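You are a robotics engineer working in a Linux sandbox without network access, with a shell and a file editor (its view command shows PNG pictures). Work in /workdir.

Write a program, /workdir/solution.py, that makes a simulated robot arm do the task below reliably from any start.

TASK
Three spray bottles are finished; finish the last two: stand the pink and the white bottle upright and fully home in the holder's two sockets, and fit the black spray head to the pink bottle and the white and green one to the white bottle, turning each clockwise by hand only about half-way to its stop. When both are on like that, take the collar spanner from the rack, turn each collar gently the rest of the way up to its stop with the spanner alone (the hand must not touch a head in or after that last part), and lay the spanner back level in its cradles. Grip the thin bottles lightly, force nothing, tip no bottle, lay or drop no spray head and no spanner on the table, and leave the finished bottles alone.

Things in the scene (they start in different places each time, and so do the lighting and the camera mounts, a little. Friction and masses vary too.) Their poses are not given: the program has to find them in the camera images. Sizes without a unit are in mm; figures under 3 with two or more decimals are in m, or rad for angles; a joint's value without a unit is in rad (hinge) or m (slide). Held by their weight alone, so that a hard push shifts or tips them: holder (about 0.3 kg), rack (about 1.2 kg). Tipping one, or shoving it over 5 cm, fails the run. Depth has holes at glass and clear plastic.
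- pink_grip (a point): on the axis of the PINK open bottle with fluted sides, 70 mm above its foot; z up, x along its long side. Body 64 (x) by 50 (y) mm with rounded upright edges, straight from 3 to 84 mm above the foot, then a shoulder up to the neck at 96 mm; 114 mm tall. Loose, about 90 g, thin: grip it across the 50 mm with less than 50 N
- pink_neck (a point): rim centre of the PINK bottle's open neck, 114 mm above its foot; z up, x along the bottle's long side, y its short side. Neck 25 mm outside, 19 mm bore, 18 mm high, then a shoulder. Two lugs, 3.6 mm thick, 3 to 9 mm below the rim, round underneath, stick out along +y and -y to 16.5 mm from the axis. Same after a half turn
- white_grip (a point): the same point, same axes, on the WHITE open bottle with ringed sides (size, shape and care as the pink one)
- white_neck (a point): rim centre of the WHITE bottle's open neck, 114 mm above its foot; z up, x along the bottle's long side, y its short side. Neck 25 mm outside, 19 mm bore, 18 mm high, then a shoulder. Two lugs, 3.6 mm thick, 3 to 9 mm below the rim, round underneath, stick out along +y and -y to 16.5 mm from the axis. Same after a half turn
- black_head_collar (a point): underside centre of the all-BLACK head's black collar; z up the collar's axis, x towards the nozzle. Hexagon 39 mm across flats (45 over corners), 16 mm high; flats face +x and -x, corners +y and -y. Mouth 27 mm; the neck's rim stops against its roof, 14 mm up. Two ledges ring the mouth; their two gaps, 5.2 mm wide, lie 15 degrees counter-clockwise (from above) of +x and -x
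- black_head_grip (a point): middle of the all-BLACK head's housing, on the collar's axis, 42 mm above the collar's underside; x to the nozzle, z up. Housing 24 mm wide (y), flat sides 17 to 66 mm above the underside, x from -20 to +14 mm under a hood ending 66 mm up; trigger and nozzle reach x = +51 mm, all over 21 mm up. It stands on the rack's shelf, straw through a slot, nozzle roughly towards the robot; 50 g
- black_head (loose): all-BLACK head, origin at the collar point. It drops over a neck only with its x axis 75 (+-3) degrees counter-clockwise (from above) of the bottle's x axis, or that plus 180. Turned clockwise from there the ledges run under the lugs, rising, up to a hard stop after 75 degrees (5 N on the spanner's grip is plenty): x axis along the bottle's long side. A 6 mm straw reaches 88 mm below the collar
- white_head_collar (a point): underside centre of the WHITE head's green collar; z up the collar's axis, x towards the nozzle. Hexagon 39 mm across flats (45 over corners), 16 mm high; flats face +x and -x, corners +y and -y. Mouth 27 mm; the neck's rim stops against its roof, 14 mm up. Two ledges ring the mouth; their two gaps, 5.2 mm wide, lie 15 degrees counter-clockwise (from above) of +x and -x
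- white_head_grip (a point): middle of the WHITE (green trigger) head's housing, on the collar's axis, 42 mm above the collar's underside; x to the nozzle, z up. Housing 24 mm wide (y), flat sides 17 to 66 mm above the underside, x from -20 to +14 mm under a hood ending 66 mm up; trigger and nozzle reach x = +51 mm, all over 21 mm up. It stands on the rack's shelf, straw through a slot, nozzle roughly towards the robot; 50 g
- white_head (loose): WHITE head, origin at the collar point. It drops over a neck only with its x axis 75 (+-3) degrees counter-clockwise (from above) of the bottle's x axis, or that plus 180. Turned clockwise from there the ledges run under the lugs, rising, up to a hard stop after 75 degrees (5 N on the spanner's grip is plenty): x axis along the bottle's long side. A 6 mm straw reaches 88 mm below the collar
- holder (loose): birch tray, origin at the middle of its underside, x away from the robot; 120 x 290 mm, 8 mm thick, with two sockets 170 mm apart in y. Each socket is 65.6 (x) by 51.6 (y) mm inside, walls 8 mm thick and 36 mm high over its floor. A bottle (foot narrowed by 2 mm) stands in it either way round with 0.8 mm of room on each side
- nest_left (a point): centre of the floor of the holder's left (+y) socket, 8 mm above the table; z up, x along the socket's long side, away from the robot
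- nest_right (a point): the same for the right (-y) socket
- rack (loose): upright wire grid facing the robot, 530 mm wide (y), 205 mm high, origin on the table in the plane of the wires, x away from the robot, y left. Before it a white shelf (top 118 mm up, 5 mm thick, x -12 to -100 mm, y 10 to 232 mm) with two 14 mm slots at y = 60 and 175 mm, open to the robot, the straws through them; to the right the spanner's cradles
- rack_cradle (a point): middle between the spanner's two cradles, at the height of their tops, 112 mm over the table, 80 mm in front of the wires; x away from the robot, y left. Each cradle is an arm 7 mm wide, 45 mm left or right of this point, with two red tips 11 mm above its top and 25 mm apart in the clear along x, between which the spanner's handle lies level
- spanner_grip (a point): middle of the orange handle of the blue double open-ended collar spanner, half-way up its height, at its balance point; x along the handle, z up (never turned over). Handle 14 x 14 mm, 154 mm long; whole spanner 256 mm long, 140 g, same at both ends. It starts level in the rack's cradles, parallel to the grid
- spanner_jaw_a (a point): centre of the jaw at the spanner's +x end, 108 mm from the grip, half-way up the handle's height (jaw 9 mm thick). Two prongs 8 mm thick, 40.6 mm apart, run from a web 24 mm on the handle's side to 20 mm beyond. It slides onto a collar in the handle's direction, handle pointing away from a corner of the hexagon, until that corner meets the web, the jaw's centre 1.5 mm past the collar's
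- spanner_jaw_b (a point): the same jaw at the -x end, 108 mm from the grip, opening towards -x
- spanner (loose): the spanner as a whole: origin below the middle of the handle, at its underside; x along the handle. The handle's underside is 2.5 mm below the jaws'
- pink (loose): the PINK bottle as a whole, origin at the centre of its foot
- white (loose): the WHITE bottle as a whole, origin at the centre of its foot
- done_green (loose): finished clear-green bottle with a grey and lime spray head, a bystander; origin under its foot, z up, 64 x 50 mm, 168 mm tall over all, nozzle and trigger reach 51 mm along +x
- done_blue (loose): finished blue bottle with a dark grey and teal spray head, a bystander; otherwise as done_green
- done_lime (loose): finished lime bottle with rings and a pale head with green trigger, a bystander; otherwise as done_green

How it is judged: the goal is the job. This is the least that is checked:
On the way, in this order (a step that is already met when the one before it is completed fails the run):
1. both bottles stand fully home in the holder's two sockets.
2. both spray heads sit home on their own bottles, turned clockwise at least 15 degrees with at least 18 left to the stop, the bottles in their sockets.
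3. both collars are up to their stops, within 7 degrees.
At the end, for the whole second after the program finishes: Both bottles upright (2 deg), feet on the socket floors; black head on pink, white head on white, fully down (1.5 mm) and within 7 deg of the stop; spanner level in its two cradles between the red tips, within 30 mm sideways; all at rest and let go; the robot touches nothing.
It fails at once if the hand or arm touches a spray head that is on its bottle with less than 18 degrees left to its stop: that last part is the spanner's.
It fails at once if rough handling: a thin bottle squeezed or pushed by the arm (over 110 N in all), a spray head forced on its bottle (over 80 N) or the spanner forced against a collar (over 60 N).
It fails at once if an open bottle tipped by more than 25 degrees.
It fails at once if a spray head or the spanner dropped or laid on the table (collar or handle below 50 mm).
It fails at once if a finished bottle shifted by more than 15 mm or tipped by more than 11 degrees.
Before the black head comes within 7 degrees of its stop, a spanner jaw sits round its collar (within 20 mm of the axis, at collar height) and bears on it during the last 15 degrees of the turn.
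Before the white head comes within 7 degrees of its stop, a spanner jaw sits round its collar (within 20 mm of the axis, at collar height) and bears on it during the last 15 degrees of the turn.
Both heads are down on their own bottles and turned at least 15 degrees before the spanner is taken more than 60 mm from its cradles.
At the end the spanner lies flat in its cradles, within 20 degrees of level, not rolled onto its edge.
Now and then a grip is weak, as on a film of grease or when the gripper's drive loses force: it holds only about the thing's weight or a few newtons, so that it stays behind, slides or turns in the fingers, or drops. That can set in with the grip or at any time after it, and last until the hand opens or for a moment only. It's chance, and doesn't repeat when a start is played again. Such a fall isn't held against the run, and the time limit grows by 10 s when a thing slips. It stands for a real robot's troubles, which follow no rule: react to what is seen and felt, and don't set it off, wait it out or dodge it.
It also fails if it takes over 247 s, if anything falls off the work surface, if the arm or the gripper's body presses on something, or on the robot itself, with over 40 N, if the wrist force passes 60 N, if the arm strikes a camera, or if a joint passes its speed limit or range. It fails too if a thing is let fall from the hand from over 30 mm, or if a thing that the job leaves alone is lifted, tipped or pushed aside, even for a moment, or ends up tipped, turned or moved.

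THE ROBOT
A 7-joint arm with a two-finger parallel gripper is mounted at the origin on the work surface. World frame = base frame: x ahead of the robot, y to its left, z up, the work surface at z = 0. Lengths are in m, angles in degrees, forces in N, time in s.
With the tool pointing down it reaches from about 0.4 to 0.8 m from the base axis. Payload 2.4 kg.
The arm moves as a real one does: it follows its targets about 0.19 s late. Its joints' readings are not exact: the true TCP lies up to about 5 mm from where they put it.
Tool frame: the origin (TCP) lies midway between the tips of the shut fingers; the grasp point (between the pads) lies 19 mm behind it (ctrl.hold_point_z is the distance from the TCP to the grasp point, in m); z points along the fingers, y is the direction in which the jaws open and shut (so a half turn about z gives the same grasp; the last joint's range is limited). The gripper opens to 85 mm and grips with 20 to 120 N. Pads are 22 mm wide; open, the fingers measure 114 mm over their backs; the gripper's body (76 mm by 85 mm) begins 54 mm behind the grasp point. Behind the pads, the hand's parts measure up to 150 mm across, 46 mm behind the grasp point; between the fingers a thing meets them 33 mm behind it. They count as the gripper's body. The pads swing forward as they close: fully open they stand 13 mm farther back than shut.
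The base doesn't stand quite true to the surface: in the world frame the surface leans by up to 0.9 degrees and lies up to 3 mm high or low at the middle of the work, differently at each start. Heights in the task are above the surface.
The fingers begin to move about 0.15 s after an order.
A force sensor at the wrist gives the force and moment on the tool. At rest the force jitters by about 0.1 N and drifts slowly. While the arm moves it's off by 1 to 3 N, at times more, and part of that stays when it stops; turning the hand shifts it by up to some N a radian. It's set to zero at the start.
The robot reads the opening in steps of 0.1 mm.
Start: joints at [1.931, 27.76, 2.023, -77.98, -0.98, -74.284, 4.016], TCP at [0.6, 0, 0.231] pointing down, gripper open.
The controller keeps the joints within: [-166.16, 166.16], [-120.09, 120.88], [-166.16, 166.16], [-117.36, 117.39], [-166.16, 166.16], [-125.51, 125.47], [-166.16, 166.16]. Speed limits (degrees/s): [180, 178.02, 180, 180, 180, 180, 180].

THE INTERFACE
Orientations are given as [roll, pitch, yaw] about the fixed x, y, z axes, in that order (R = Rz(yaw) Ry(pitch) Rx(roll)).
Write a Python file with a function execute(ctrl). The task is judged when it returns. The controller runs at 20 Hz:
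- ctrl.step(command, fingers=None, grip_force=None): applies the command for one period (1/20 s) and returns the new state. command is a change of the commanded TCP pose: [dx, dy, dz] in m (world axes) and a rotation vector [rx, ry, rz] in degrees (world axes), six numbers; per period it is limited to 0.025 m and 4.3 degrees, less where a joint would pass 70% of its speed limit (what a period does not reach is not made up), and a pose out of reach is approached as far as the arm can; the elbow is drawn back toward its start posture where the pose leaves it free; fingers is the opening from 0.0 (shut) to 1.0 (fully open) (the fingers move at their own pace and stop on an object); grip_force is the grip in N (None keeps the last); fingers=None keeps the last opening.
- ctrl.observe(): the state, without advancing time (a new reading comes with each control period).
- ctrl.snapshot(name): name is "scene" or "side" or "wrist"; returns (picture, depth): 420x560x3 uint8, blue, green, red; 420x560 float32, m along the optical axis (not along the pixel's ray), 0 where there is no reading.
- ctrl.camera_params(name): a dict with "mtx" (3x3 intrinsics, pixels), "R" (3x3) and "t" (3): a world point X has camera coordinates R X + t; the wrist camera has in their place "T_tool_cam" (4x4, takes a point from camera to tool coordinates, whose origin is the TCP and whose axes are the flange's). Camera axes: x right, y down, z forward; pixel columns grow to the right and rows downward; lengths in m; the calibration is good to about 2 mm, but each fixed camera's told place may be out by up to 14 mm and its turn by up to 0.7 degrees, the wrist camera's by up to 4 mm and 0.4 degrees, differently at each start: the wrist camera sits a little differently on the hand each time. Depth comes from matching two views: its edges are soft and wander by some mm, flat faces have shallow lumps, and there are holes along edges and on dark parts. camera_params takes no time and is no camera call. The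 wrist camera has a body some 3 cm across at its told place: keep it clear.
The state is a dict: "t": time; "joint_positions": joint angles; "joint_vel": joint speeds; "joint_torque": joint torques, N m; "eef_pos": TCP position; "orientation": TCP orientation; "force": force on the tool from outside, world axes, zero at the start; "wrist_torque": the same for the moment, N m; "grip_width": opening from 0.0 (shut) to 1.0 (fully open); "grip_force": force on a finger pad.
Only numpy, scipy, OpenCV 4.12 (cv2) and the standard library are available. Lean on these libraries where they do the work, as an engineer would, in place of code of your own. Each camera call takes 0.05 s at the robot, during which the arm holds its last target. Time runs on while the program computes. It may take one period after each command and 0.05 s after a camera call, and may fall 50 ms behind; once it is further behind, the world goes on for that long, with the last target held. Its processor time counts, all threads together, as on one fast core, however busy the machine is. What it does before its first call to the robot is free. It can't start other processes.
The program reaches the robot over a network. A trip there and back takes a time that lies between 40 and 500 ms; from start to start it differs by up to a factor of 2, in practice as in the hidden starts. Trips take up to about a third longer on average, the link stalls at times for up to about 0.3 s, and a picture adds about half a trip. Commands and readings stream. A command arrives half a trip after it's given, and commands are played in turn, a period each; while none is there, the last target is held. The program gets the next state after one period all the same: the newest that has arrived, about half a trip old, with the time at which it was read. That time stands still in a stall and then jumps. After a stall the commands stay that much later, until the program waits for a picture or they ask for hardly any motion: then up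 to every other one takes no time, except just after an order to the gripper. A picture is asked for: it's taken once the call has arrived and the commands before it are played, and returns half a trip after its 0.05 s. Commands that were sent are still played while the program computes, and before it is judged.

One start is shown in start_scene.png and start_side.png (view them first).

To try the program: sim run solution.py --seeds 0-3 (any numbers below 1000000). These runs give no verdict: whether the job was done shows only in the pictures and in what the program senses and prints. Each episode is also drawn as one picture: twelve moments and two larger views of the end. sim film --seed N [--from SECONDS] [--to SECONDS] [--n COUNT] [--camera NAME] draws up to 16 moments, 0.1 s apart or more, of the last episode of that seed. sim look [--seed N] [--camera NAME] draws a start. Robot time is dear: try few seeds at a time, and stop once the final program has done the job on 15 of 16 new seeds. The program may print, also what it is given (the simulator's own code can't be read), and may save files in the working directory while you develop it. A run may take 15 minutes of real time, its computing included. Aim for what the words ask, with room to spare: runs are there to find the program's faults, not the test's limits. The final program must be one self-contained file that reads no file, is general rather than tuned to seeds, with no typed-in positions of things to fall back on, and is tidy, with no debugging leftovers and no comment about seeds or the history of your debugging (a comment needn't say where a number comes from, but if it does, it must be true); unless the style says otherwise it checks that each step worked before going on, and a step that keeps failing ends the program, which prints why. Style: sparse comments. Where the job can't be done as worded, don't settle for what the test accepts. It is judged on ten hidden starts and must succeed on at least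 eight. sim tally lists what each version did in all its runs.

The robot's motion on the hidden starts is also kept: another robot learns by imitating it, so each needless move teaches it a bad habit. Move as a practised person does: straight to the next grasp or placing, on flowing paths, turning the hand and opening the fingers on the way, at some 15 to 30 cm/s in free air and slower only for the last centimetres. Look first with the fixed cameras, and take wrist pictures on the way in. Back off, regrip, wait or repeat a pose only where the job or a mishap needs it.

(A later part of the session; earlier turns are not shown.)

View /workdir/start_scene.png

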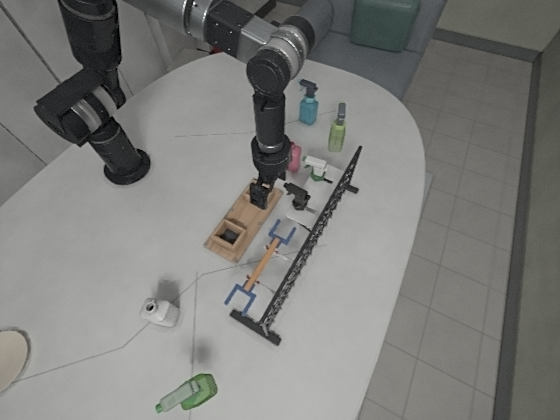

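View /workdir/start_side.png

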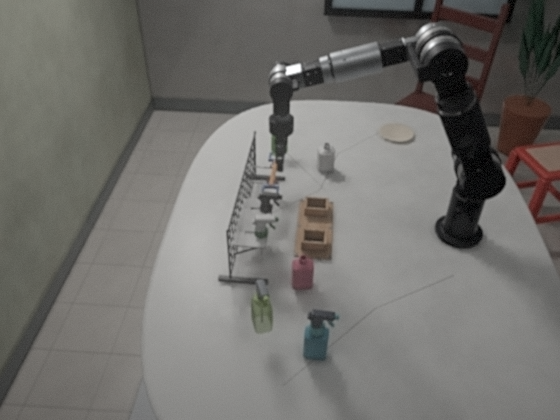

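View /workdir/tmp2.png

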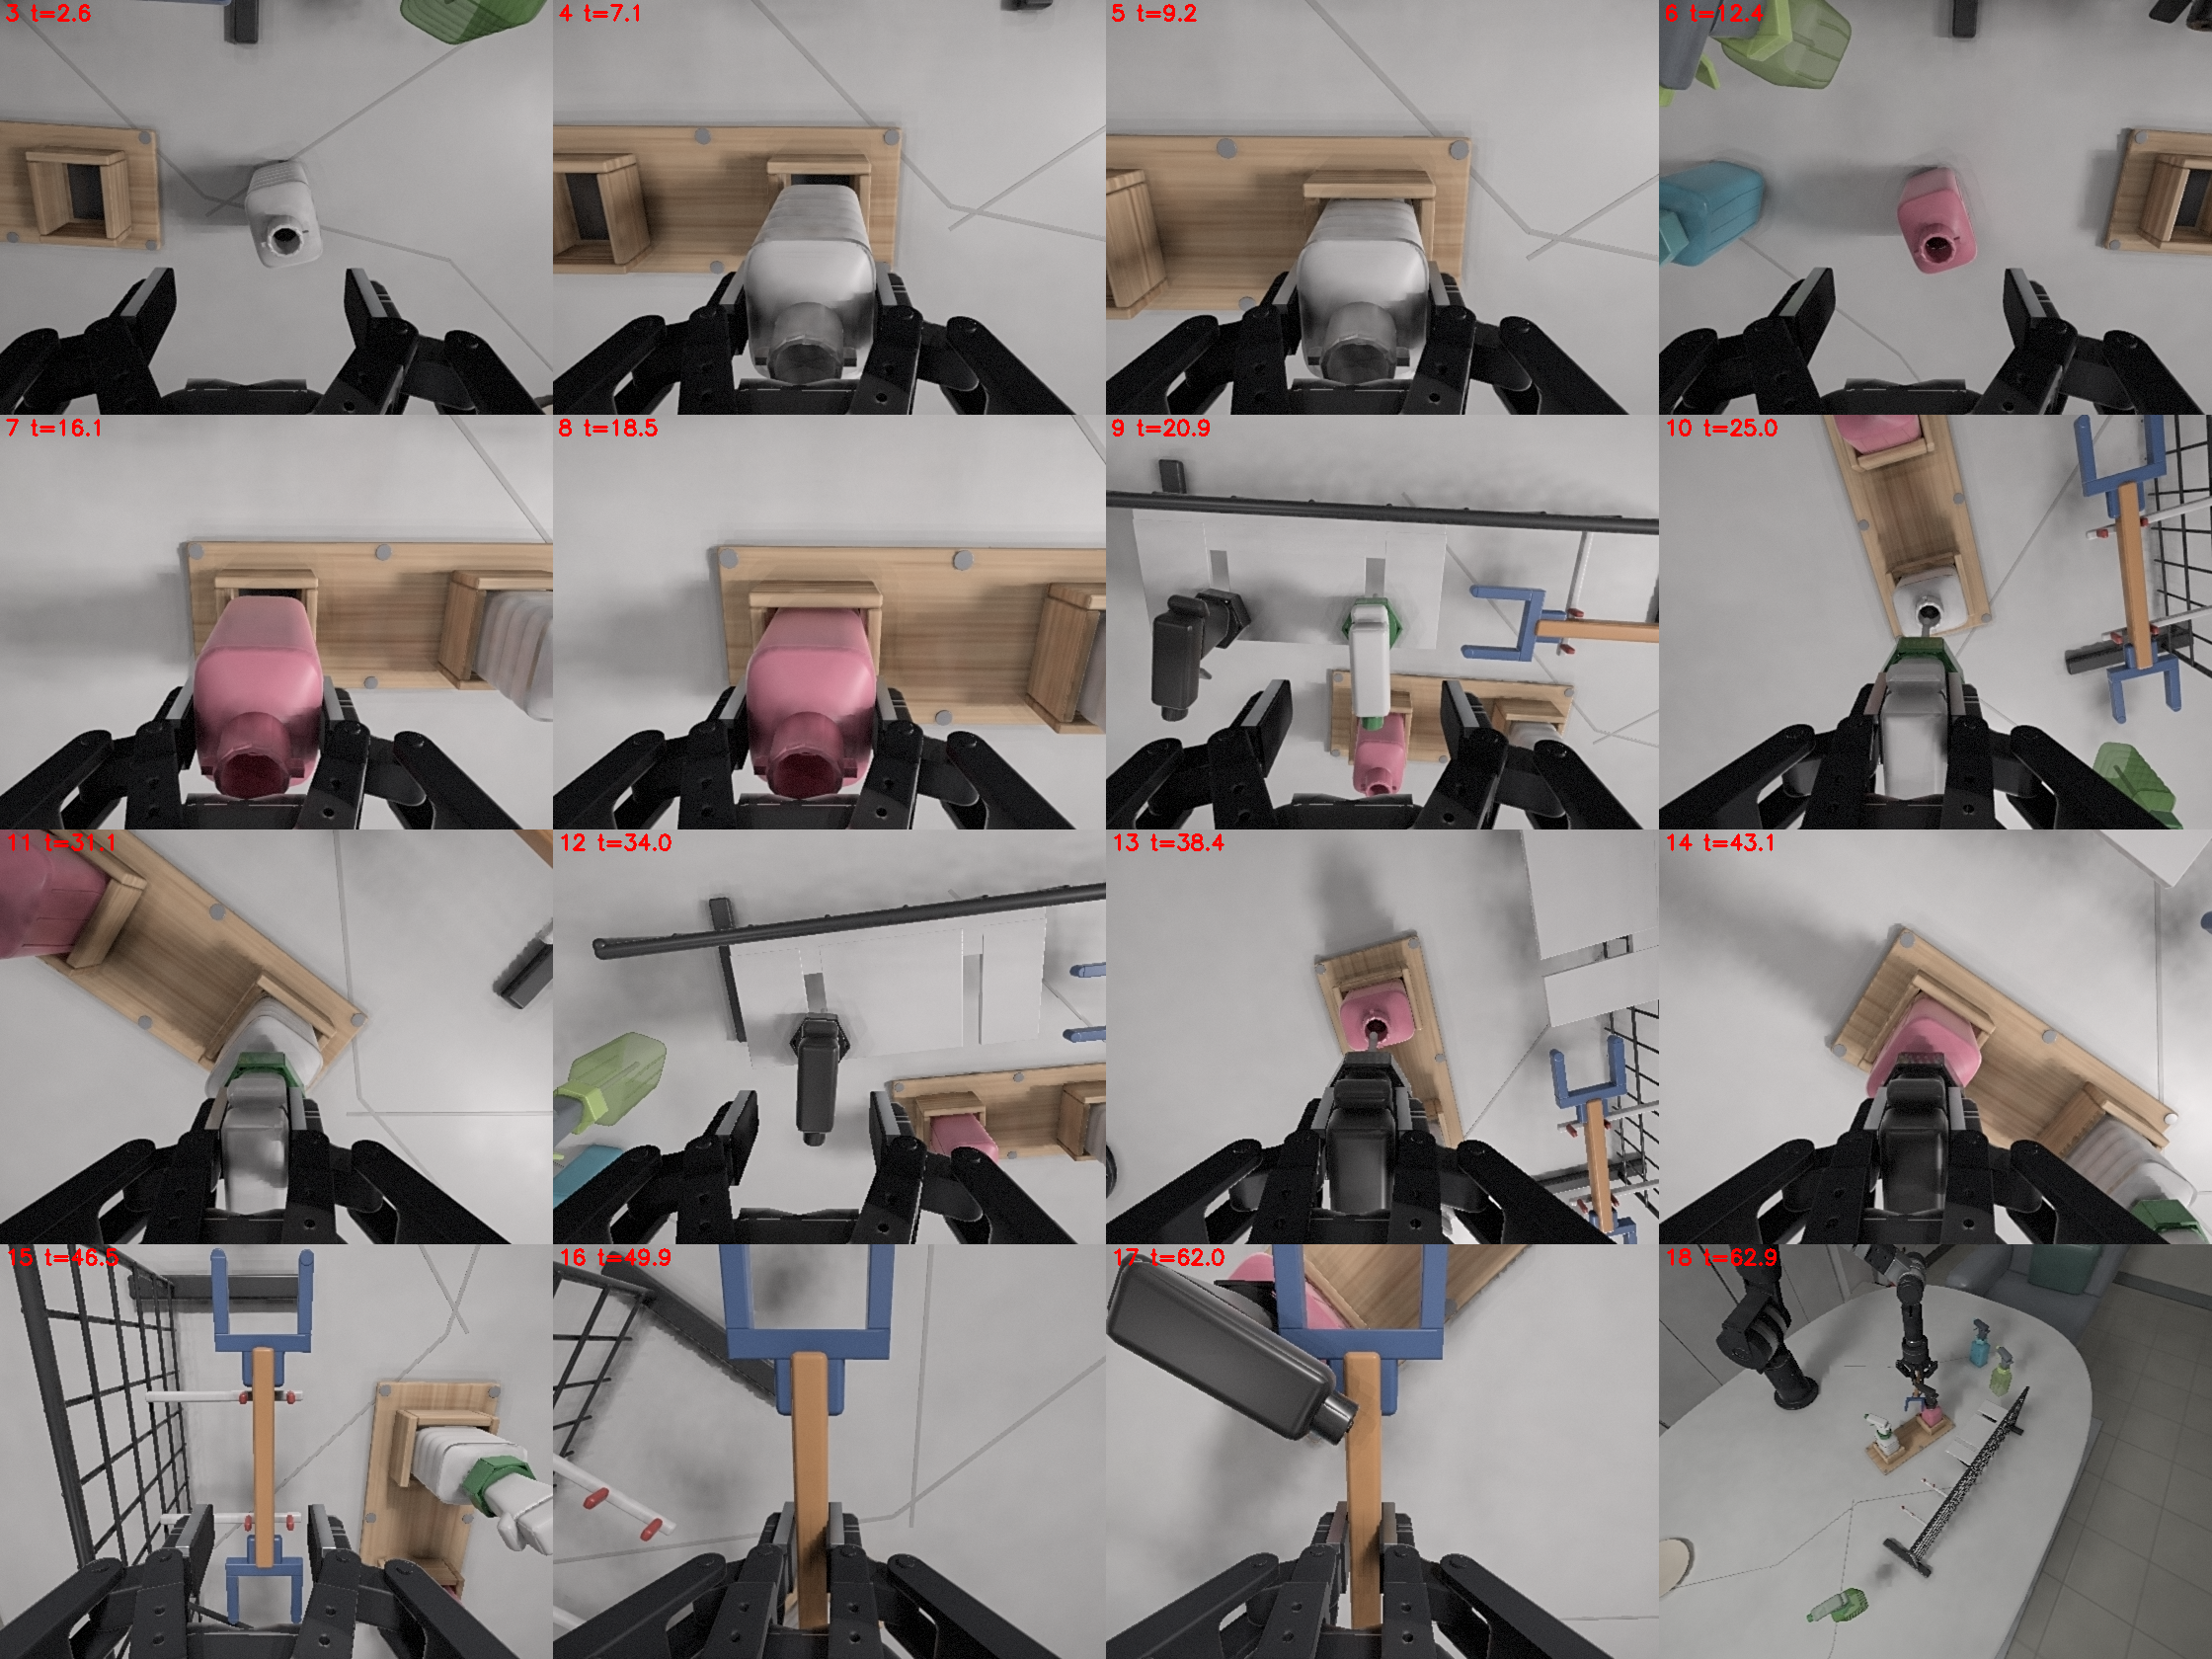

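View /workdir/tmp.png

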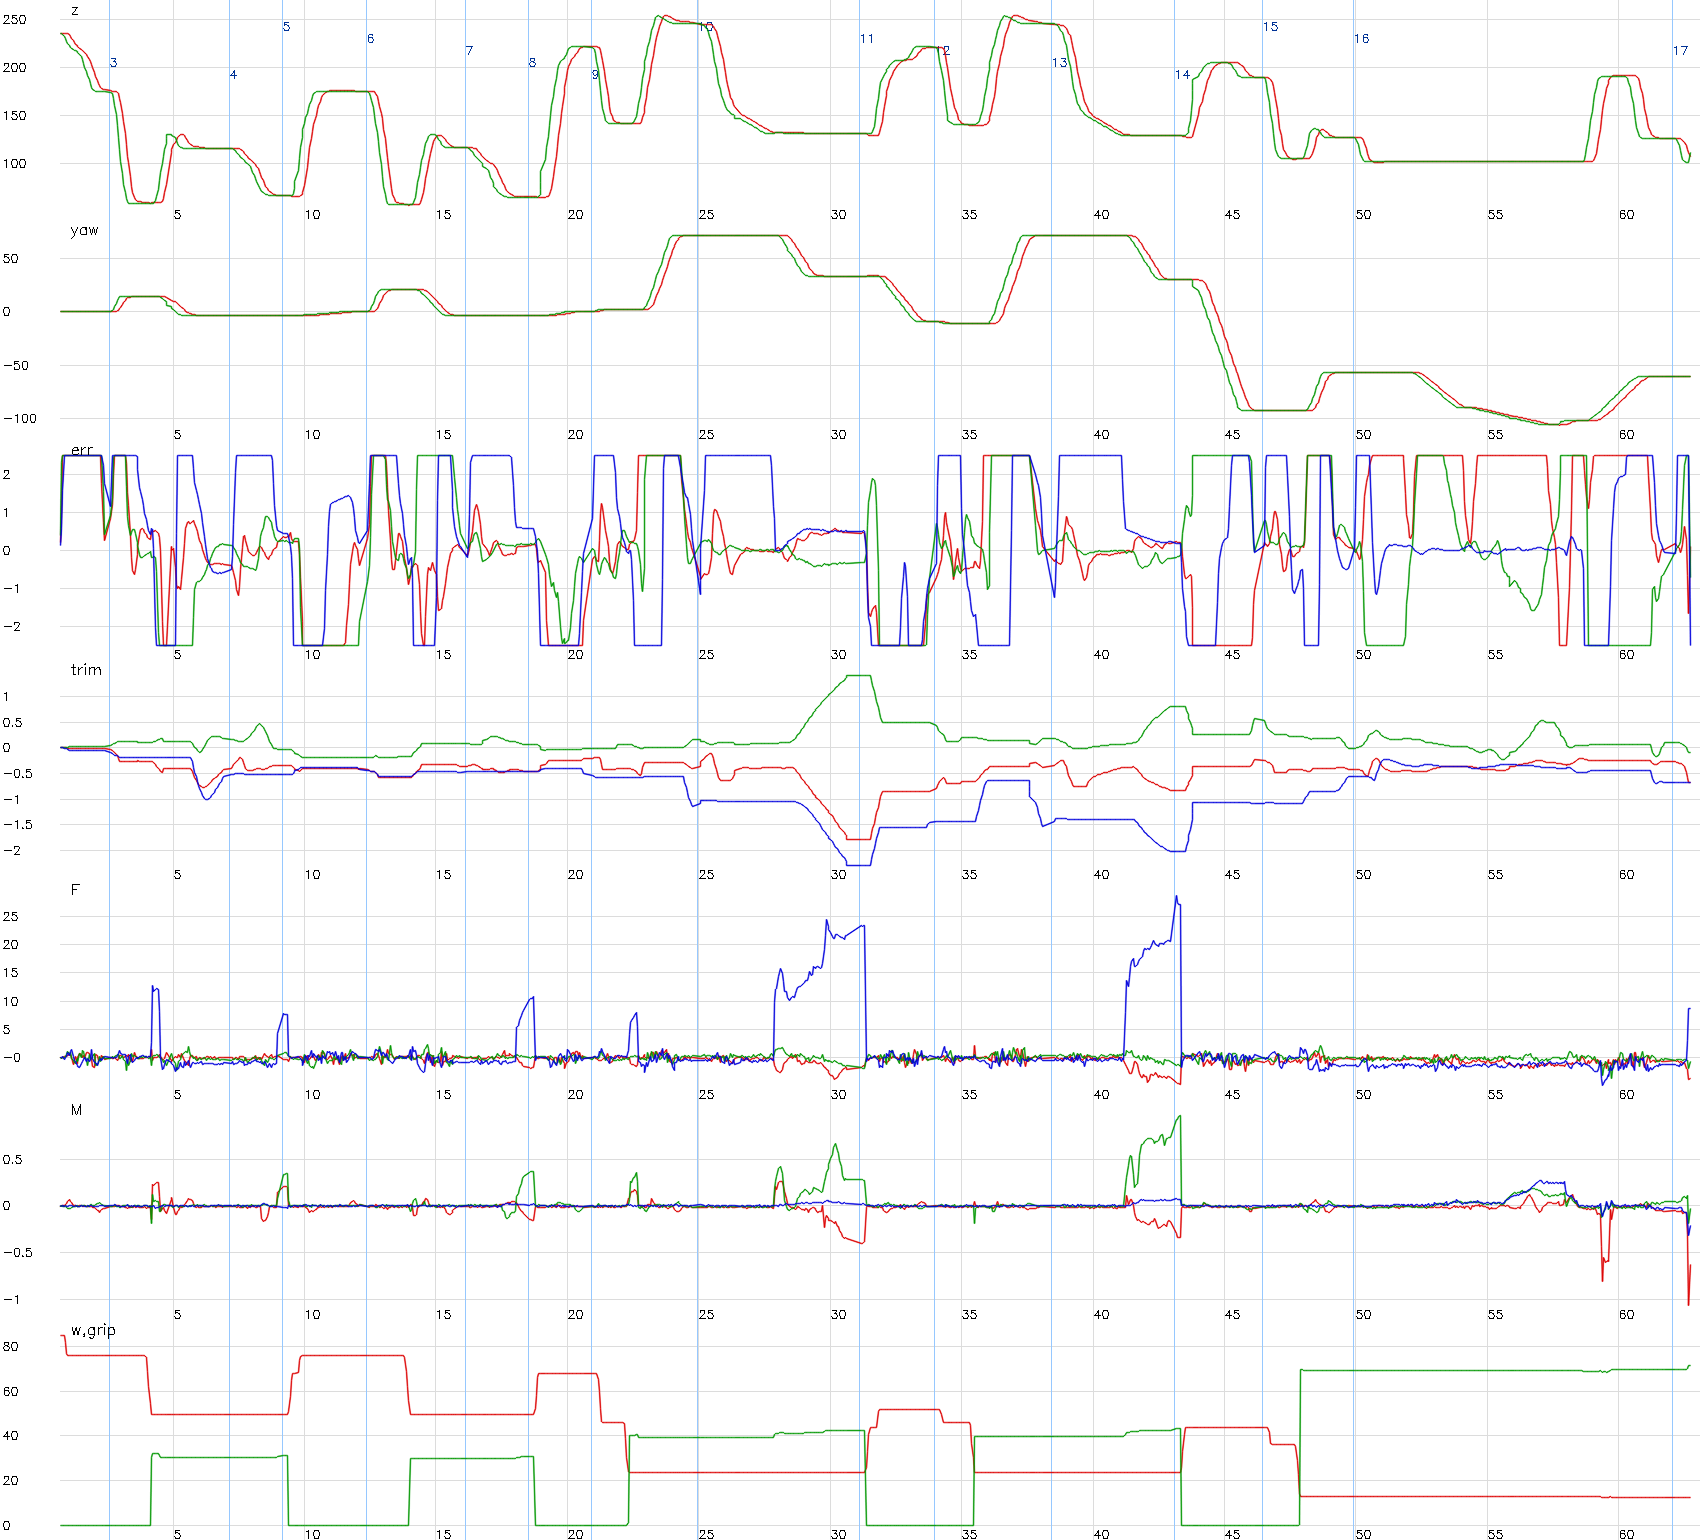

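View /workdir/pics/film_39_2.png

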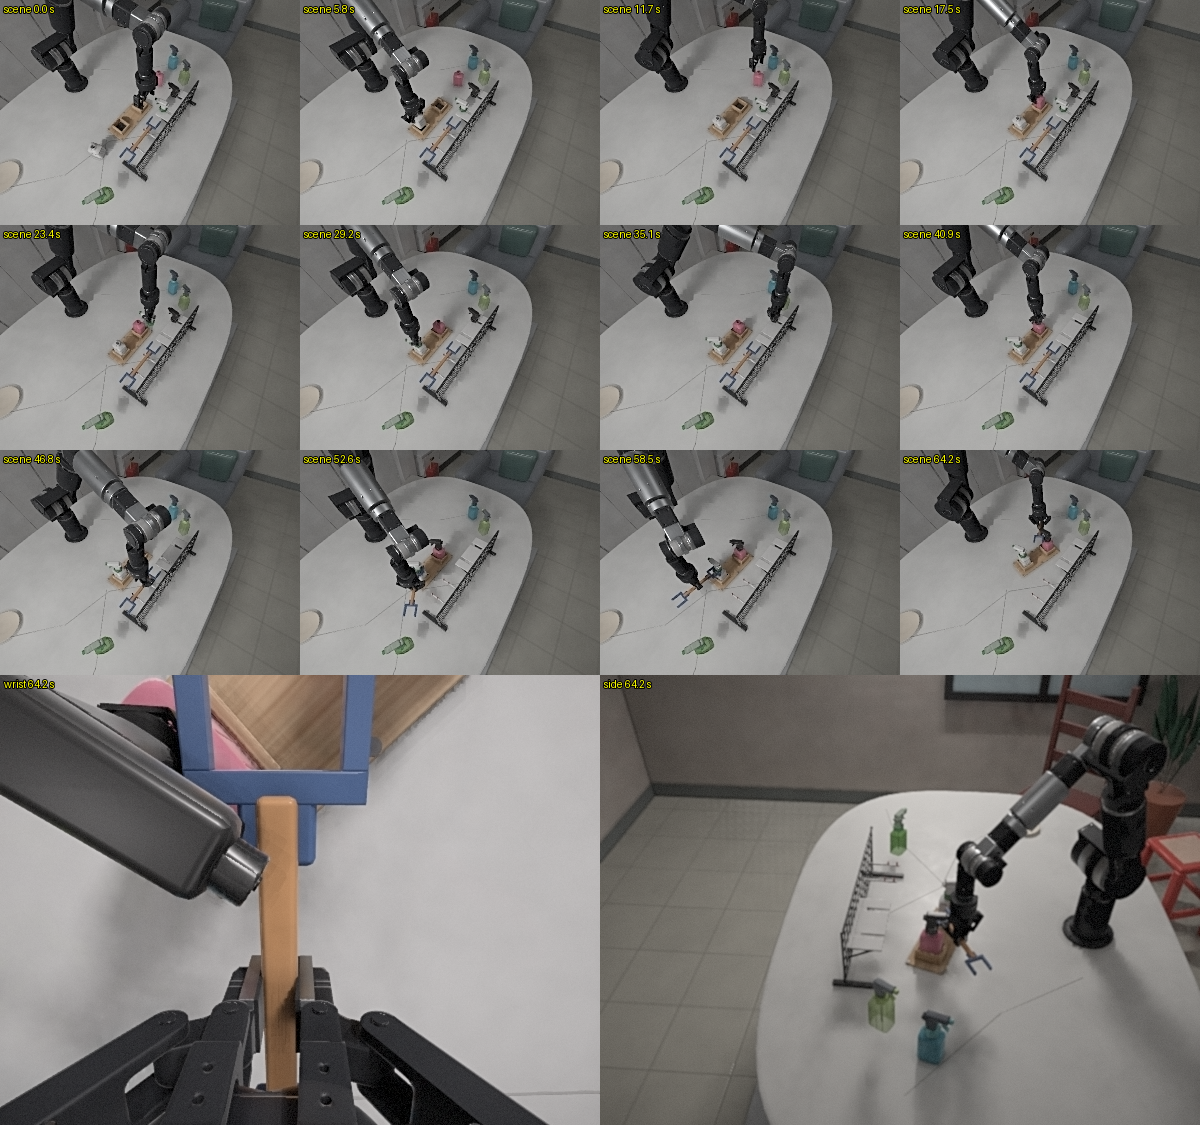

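```bash
cd /workdir; python3 dev/v.py 2 49.5 60.5; cp tmp.png tmp3.png; python3 dev/v.py 2 22.5 32
```

View /workdir/tmp3.png

View /workdir/tmp.png

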